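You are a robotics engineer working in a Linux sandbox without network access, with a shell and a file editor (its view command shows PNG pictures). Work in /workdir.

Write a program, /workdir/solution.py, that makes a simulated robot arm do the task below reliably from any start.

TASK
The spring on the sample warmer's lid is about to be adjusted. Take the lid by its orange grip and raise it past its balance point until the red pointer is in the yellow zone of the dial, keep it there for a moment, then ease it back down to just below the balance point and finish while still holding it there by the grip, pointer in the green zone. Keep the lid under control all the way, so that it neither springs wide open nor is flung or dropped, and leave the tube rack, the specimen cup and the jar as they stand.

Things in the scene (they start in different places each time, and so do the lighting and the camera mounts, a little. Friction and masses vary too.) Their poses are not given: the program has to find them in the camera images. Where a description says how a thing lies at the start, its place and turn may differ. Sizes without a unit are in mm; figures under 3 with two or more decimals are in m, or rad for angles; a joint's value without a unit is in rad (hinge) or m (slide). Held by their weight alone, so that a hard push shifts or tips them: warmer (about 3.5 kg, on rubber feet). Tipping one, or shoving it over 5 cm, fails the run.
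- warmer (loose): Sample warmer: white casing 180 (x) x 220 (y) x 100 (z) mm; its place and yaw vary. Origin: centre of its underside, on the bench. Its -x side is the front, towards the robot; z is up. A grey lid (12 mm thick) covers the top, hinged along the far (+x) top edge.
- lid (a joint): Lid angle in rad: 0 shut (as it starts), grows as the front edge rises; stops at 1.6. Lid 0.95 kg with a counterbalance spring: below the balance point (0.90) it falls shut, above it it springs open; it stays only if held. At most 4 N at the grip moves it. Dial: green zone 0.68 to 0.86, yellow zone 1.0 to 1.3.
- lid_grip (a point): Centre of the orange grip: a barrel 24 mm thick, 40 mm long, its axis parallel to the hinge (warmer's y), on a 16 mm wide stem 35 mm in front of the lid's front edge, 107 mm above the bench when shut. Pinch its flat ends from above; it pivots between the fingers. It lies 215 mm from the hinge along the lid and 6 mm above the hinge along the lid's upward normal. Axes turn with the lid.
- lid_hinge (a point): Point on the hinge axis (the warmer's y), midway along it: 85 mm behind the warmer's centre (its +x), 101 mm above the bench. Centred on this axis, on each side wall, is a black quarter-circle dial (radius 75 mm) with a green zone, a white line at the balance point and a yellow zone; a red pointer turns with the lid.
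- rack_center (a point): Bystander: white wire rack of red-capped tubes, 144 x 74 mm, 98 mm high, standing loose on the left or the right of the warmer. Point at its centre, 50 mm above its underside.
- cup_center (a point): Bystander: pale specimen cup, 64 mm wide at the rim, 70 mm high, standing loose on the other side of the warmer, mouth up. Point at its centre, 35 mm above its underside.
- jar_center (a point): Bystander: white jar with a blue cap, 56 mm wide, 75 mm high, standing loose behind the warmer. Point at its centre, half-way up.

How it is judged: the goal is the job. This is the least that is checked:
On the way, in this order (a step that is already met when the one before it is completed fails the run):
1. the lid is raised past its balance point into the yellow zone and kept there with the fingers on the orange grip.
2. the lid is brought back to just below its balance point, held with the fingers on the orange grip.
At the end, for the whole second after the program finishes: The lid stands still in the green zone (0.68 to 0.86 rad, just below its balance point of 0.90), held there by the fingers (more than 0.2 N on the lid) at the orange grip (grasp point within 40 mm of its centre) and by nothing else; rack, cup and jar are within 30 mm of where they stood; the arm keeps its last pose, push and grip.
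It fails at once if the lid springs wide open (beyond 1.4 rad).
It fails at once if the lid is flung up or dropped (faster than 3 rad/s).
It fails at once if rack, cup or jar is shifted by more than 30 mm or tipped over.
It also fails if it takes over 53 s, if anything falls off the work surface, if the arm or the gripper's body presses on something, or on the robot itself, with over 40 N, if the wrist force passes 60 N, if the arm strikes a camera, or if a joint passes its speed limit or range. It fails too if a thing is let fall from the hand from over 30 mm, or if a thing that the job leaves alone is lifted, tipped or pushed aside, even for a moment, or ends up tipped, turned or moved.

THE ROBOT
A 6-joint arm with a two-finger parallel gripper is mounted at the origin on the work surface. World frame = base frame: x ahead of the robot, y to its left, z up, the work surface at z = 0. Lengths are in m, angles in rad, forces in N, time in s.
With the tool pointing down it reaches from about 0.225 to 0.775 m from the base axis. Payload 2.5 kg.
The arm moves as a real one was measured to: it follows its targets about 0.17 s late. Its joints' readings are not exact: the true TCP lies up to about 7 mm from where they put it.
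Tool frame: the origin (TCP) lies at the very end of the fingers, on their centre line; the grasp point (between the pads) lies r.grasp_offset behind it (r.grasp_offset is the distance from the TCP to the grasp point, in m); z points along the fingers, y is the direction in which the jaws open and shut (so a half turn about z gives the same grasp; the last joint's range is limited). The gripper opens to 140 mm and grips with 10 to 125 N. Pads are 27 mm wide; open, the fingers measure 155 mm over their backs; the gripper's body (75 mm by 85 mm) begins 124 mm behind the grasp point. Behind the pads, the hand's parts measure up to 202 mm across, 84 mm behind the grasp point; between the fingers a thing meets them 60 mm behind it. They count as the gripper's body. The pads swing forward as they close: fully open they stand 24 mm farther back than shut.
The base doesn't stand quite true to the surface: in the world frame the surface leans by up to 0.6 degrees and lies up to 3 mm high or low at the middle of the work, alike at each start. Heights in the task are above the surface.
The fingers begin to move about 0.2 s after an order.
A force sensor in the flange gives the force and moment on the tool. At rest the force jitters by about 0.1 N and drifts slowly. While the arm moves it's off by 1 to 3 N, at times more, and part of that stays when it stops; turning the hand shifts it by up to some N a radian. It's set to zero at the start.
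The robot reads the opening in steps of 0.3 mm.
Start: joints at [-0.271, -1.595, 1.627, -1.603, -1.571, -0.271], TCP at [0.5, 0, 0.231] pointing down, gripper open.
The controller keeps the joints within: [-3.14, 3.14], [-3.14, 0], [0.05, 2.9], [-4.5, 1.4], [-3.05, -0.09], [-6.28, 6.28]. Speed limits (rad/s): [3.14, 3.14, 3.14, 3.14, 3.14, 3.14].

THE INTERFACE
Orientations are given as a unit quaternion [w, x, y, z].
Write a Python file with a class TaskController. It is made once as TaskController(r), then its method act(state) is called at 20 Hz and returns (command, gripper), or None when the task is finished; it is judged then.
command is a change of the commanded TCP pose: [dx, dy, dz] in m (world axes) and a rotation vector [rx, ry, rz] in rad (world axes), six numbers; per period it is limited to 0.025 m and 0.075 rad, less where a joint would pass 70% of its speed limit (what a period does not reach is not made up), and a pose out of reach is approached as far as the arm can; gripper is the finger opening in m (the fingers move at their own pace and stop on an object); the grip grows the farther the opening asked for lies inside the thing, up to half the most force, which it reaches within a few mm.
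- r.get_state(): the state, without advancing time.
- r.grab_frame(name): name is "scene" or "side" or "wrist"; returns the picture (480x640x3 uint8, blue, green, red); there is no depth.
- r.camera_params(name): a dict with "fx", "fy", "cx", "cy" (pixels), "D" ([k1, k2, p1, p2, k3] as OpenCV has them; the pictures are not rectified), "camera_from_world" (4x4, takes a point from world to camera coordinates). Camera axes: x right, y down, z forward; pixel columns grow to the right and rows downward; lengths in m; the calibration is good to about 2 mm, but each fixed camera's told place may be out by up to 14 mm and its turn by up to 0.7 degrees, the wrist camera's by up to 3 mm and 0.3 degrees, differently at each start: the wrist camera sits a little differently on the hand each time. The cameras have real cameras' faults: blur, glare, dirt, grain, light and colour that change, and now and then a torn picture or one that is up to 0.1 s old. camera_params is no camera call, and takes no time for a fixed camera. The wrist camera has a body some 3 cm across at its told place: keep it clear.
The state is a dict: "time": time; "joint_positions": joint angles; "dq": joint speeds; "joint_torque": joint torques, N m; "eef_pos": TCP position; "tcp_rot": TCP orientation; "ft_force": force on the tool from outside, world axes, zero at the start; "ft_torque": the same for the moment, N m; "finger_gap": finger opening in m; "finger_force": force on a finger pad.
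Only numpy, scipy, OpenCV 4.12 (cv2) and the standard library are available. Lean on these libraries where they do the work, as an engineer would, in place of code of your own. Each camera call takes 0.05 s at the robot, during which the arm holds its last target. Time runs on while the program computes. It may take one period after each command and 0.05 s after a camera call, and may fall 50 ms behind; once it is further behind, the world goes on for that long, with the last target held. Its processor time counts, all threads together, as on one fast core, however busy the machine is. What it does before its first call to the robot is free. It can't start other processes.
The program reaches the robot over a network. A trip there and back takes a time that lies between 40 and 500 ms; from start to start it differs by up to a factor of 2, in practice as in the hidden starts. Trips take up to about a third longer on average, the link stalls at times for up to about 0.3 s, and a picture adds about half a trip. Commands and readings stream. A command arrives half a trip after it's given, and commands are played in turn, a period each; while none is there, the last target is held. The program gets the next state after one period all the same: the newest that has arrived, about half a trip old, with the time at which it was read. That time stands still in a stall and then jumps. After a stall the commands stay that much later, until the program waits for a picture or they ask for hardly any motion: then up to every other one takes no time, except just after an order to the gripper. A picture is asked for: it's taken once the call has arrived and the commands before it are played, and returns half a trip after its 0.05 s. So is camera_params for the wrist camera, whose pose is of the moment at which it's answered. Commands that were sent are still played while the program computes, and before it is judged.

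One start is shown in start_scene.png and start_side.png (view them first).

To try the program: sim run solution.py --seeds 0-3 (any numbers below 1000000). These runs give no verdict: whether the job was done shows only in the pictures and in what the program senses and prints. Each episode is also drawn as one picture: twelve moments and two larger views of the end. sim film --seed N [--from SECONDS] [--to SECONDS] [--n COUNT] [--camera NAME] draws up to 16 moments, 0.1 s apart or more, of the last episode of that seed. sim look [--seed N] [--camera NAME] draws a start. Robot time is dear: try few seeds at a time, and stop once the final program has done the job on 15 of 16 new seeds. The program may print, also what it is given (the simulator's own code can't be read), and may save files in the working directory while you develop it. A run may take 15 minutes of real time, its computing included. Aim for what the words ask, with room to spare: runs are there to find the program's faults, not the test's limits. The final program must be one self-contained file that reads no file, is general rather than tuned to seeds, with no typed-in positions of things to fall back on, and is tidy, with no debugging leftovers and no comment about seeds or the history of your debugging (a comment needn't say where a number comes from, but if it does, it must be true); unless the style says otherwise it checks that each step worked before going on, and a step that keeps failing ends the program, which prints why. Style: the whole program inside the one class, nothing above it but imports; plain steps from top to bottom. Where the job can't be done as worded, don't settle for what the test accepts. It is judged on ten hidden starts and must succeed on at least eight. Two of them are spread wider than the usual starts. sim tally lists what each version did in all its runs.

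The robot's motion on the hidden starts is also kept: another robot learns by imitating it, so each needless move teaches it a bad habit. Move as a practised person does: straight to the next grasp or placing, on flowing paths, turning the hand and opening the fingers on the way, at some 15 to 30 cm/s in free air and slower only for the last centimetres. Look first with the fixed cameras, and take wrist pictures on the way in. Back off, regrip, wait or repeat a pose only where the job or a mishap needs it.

View /workdir/start_scene.png

View /workdir/start_side.png

```bash
cd /workdir; ls -la; sim --help; sim run --help; sim look --help; nproc; python3 -V
```

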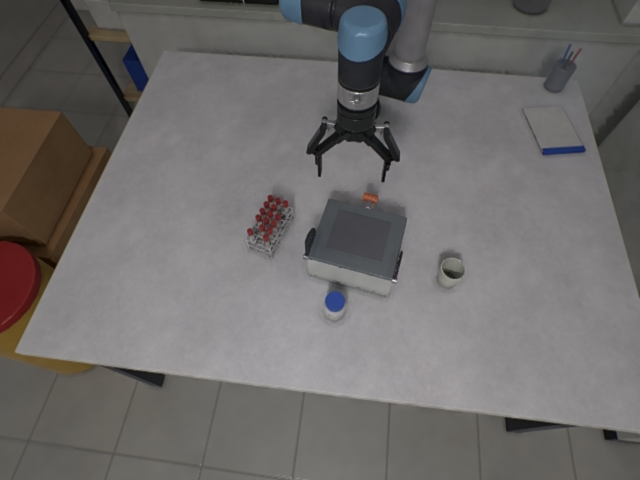

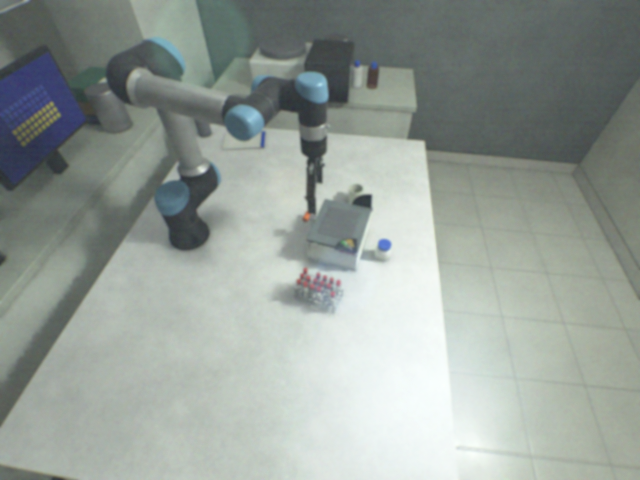

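```text
total 616
drwxr-xr-x  3 agent agent   4096 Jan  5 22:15 .
drwxr-xr-x 23 root  root    4096 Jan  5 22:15 ..
drwxr-xr-x  2 agent agent   4096 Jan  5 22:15 pics
-rw-r--r--  1 agent agent 278106 Jan  1  1970 start_scene.png
-rw-r--r--  1 agent agent 335979 Jan  1  1970 start_side.png
usage: sim [-h] {run,look,film,tally} ...

positional arguments:
  {run,look,film,tally}

options:
  -h, --help            show this help message and exit
usage: sim run [-h] [--seeds SEEDS] [--film] program

positional arguments:
  program

options:
  -h, --help     show this help message and exit
  --seeds SEEDS
  --film
usage: sim look [-h] [--seed SEED] [--camera CAMERA]

options:
  -h, --help       show this help message and exit
  --seed SEED
  --camera CAMERA
4
Python 3.13.15
```

```bash
cd /workdir; for s in 0 1 2 3; do for c in scene side wrist; do sim look --seed $s --camera $c; done; done; ls pics; sim tally
```

```text
picture: /workdir/pics/look_1.png
picture: /workdir/pics/look_2.png
picture: /workdir/pics/look_3.png
picture: /workdir/pics/look_4.png
picture: /workdir/pics/look_5.png
picture: /workdir/pics/look_6.png
picture: /workdir/pics/look_7.png
picture: /workdir/pics/look_8.png
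picture: /workdir/pics/look_9.png
picture: /workdir/pics/look_10.png
picture: /workdir/pics/look_11.png
picture: /workdir/pics/look_12.png
look_1.png
look_10.png
look_11.png
look_12.png
look_2.png
look_3.png
look_4.png
look_5.png
look_6.png
look_7.png
look_8.png
look_9.png
no runs yet
```

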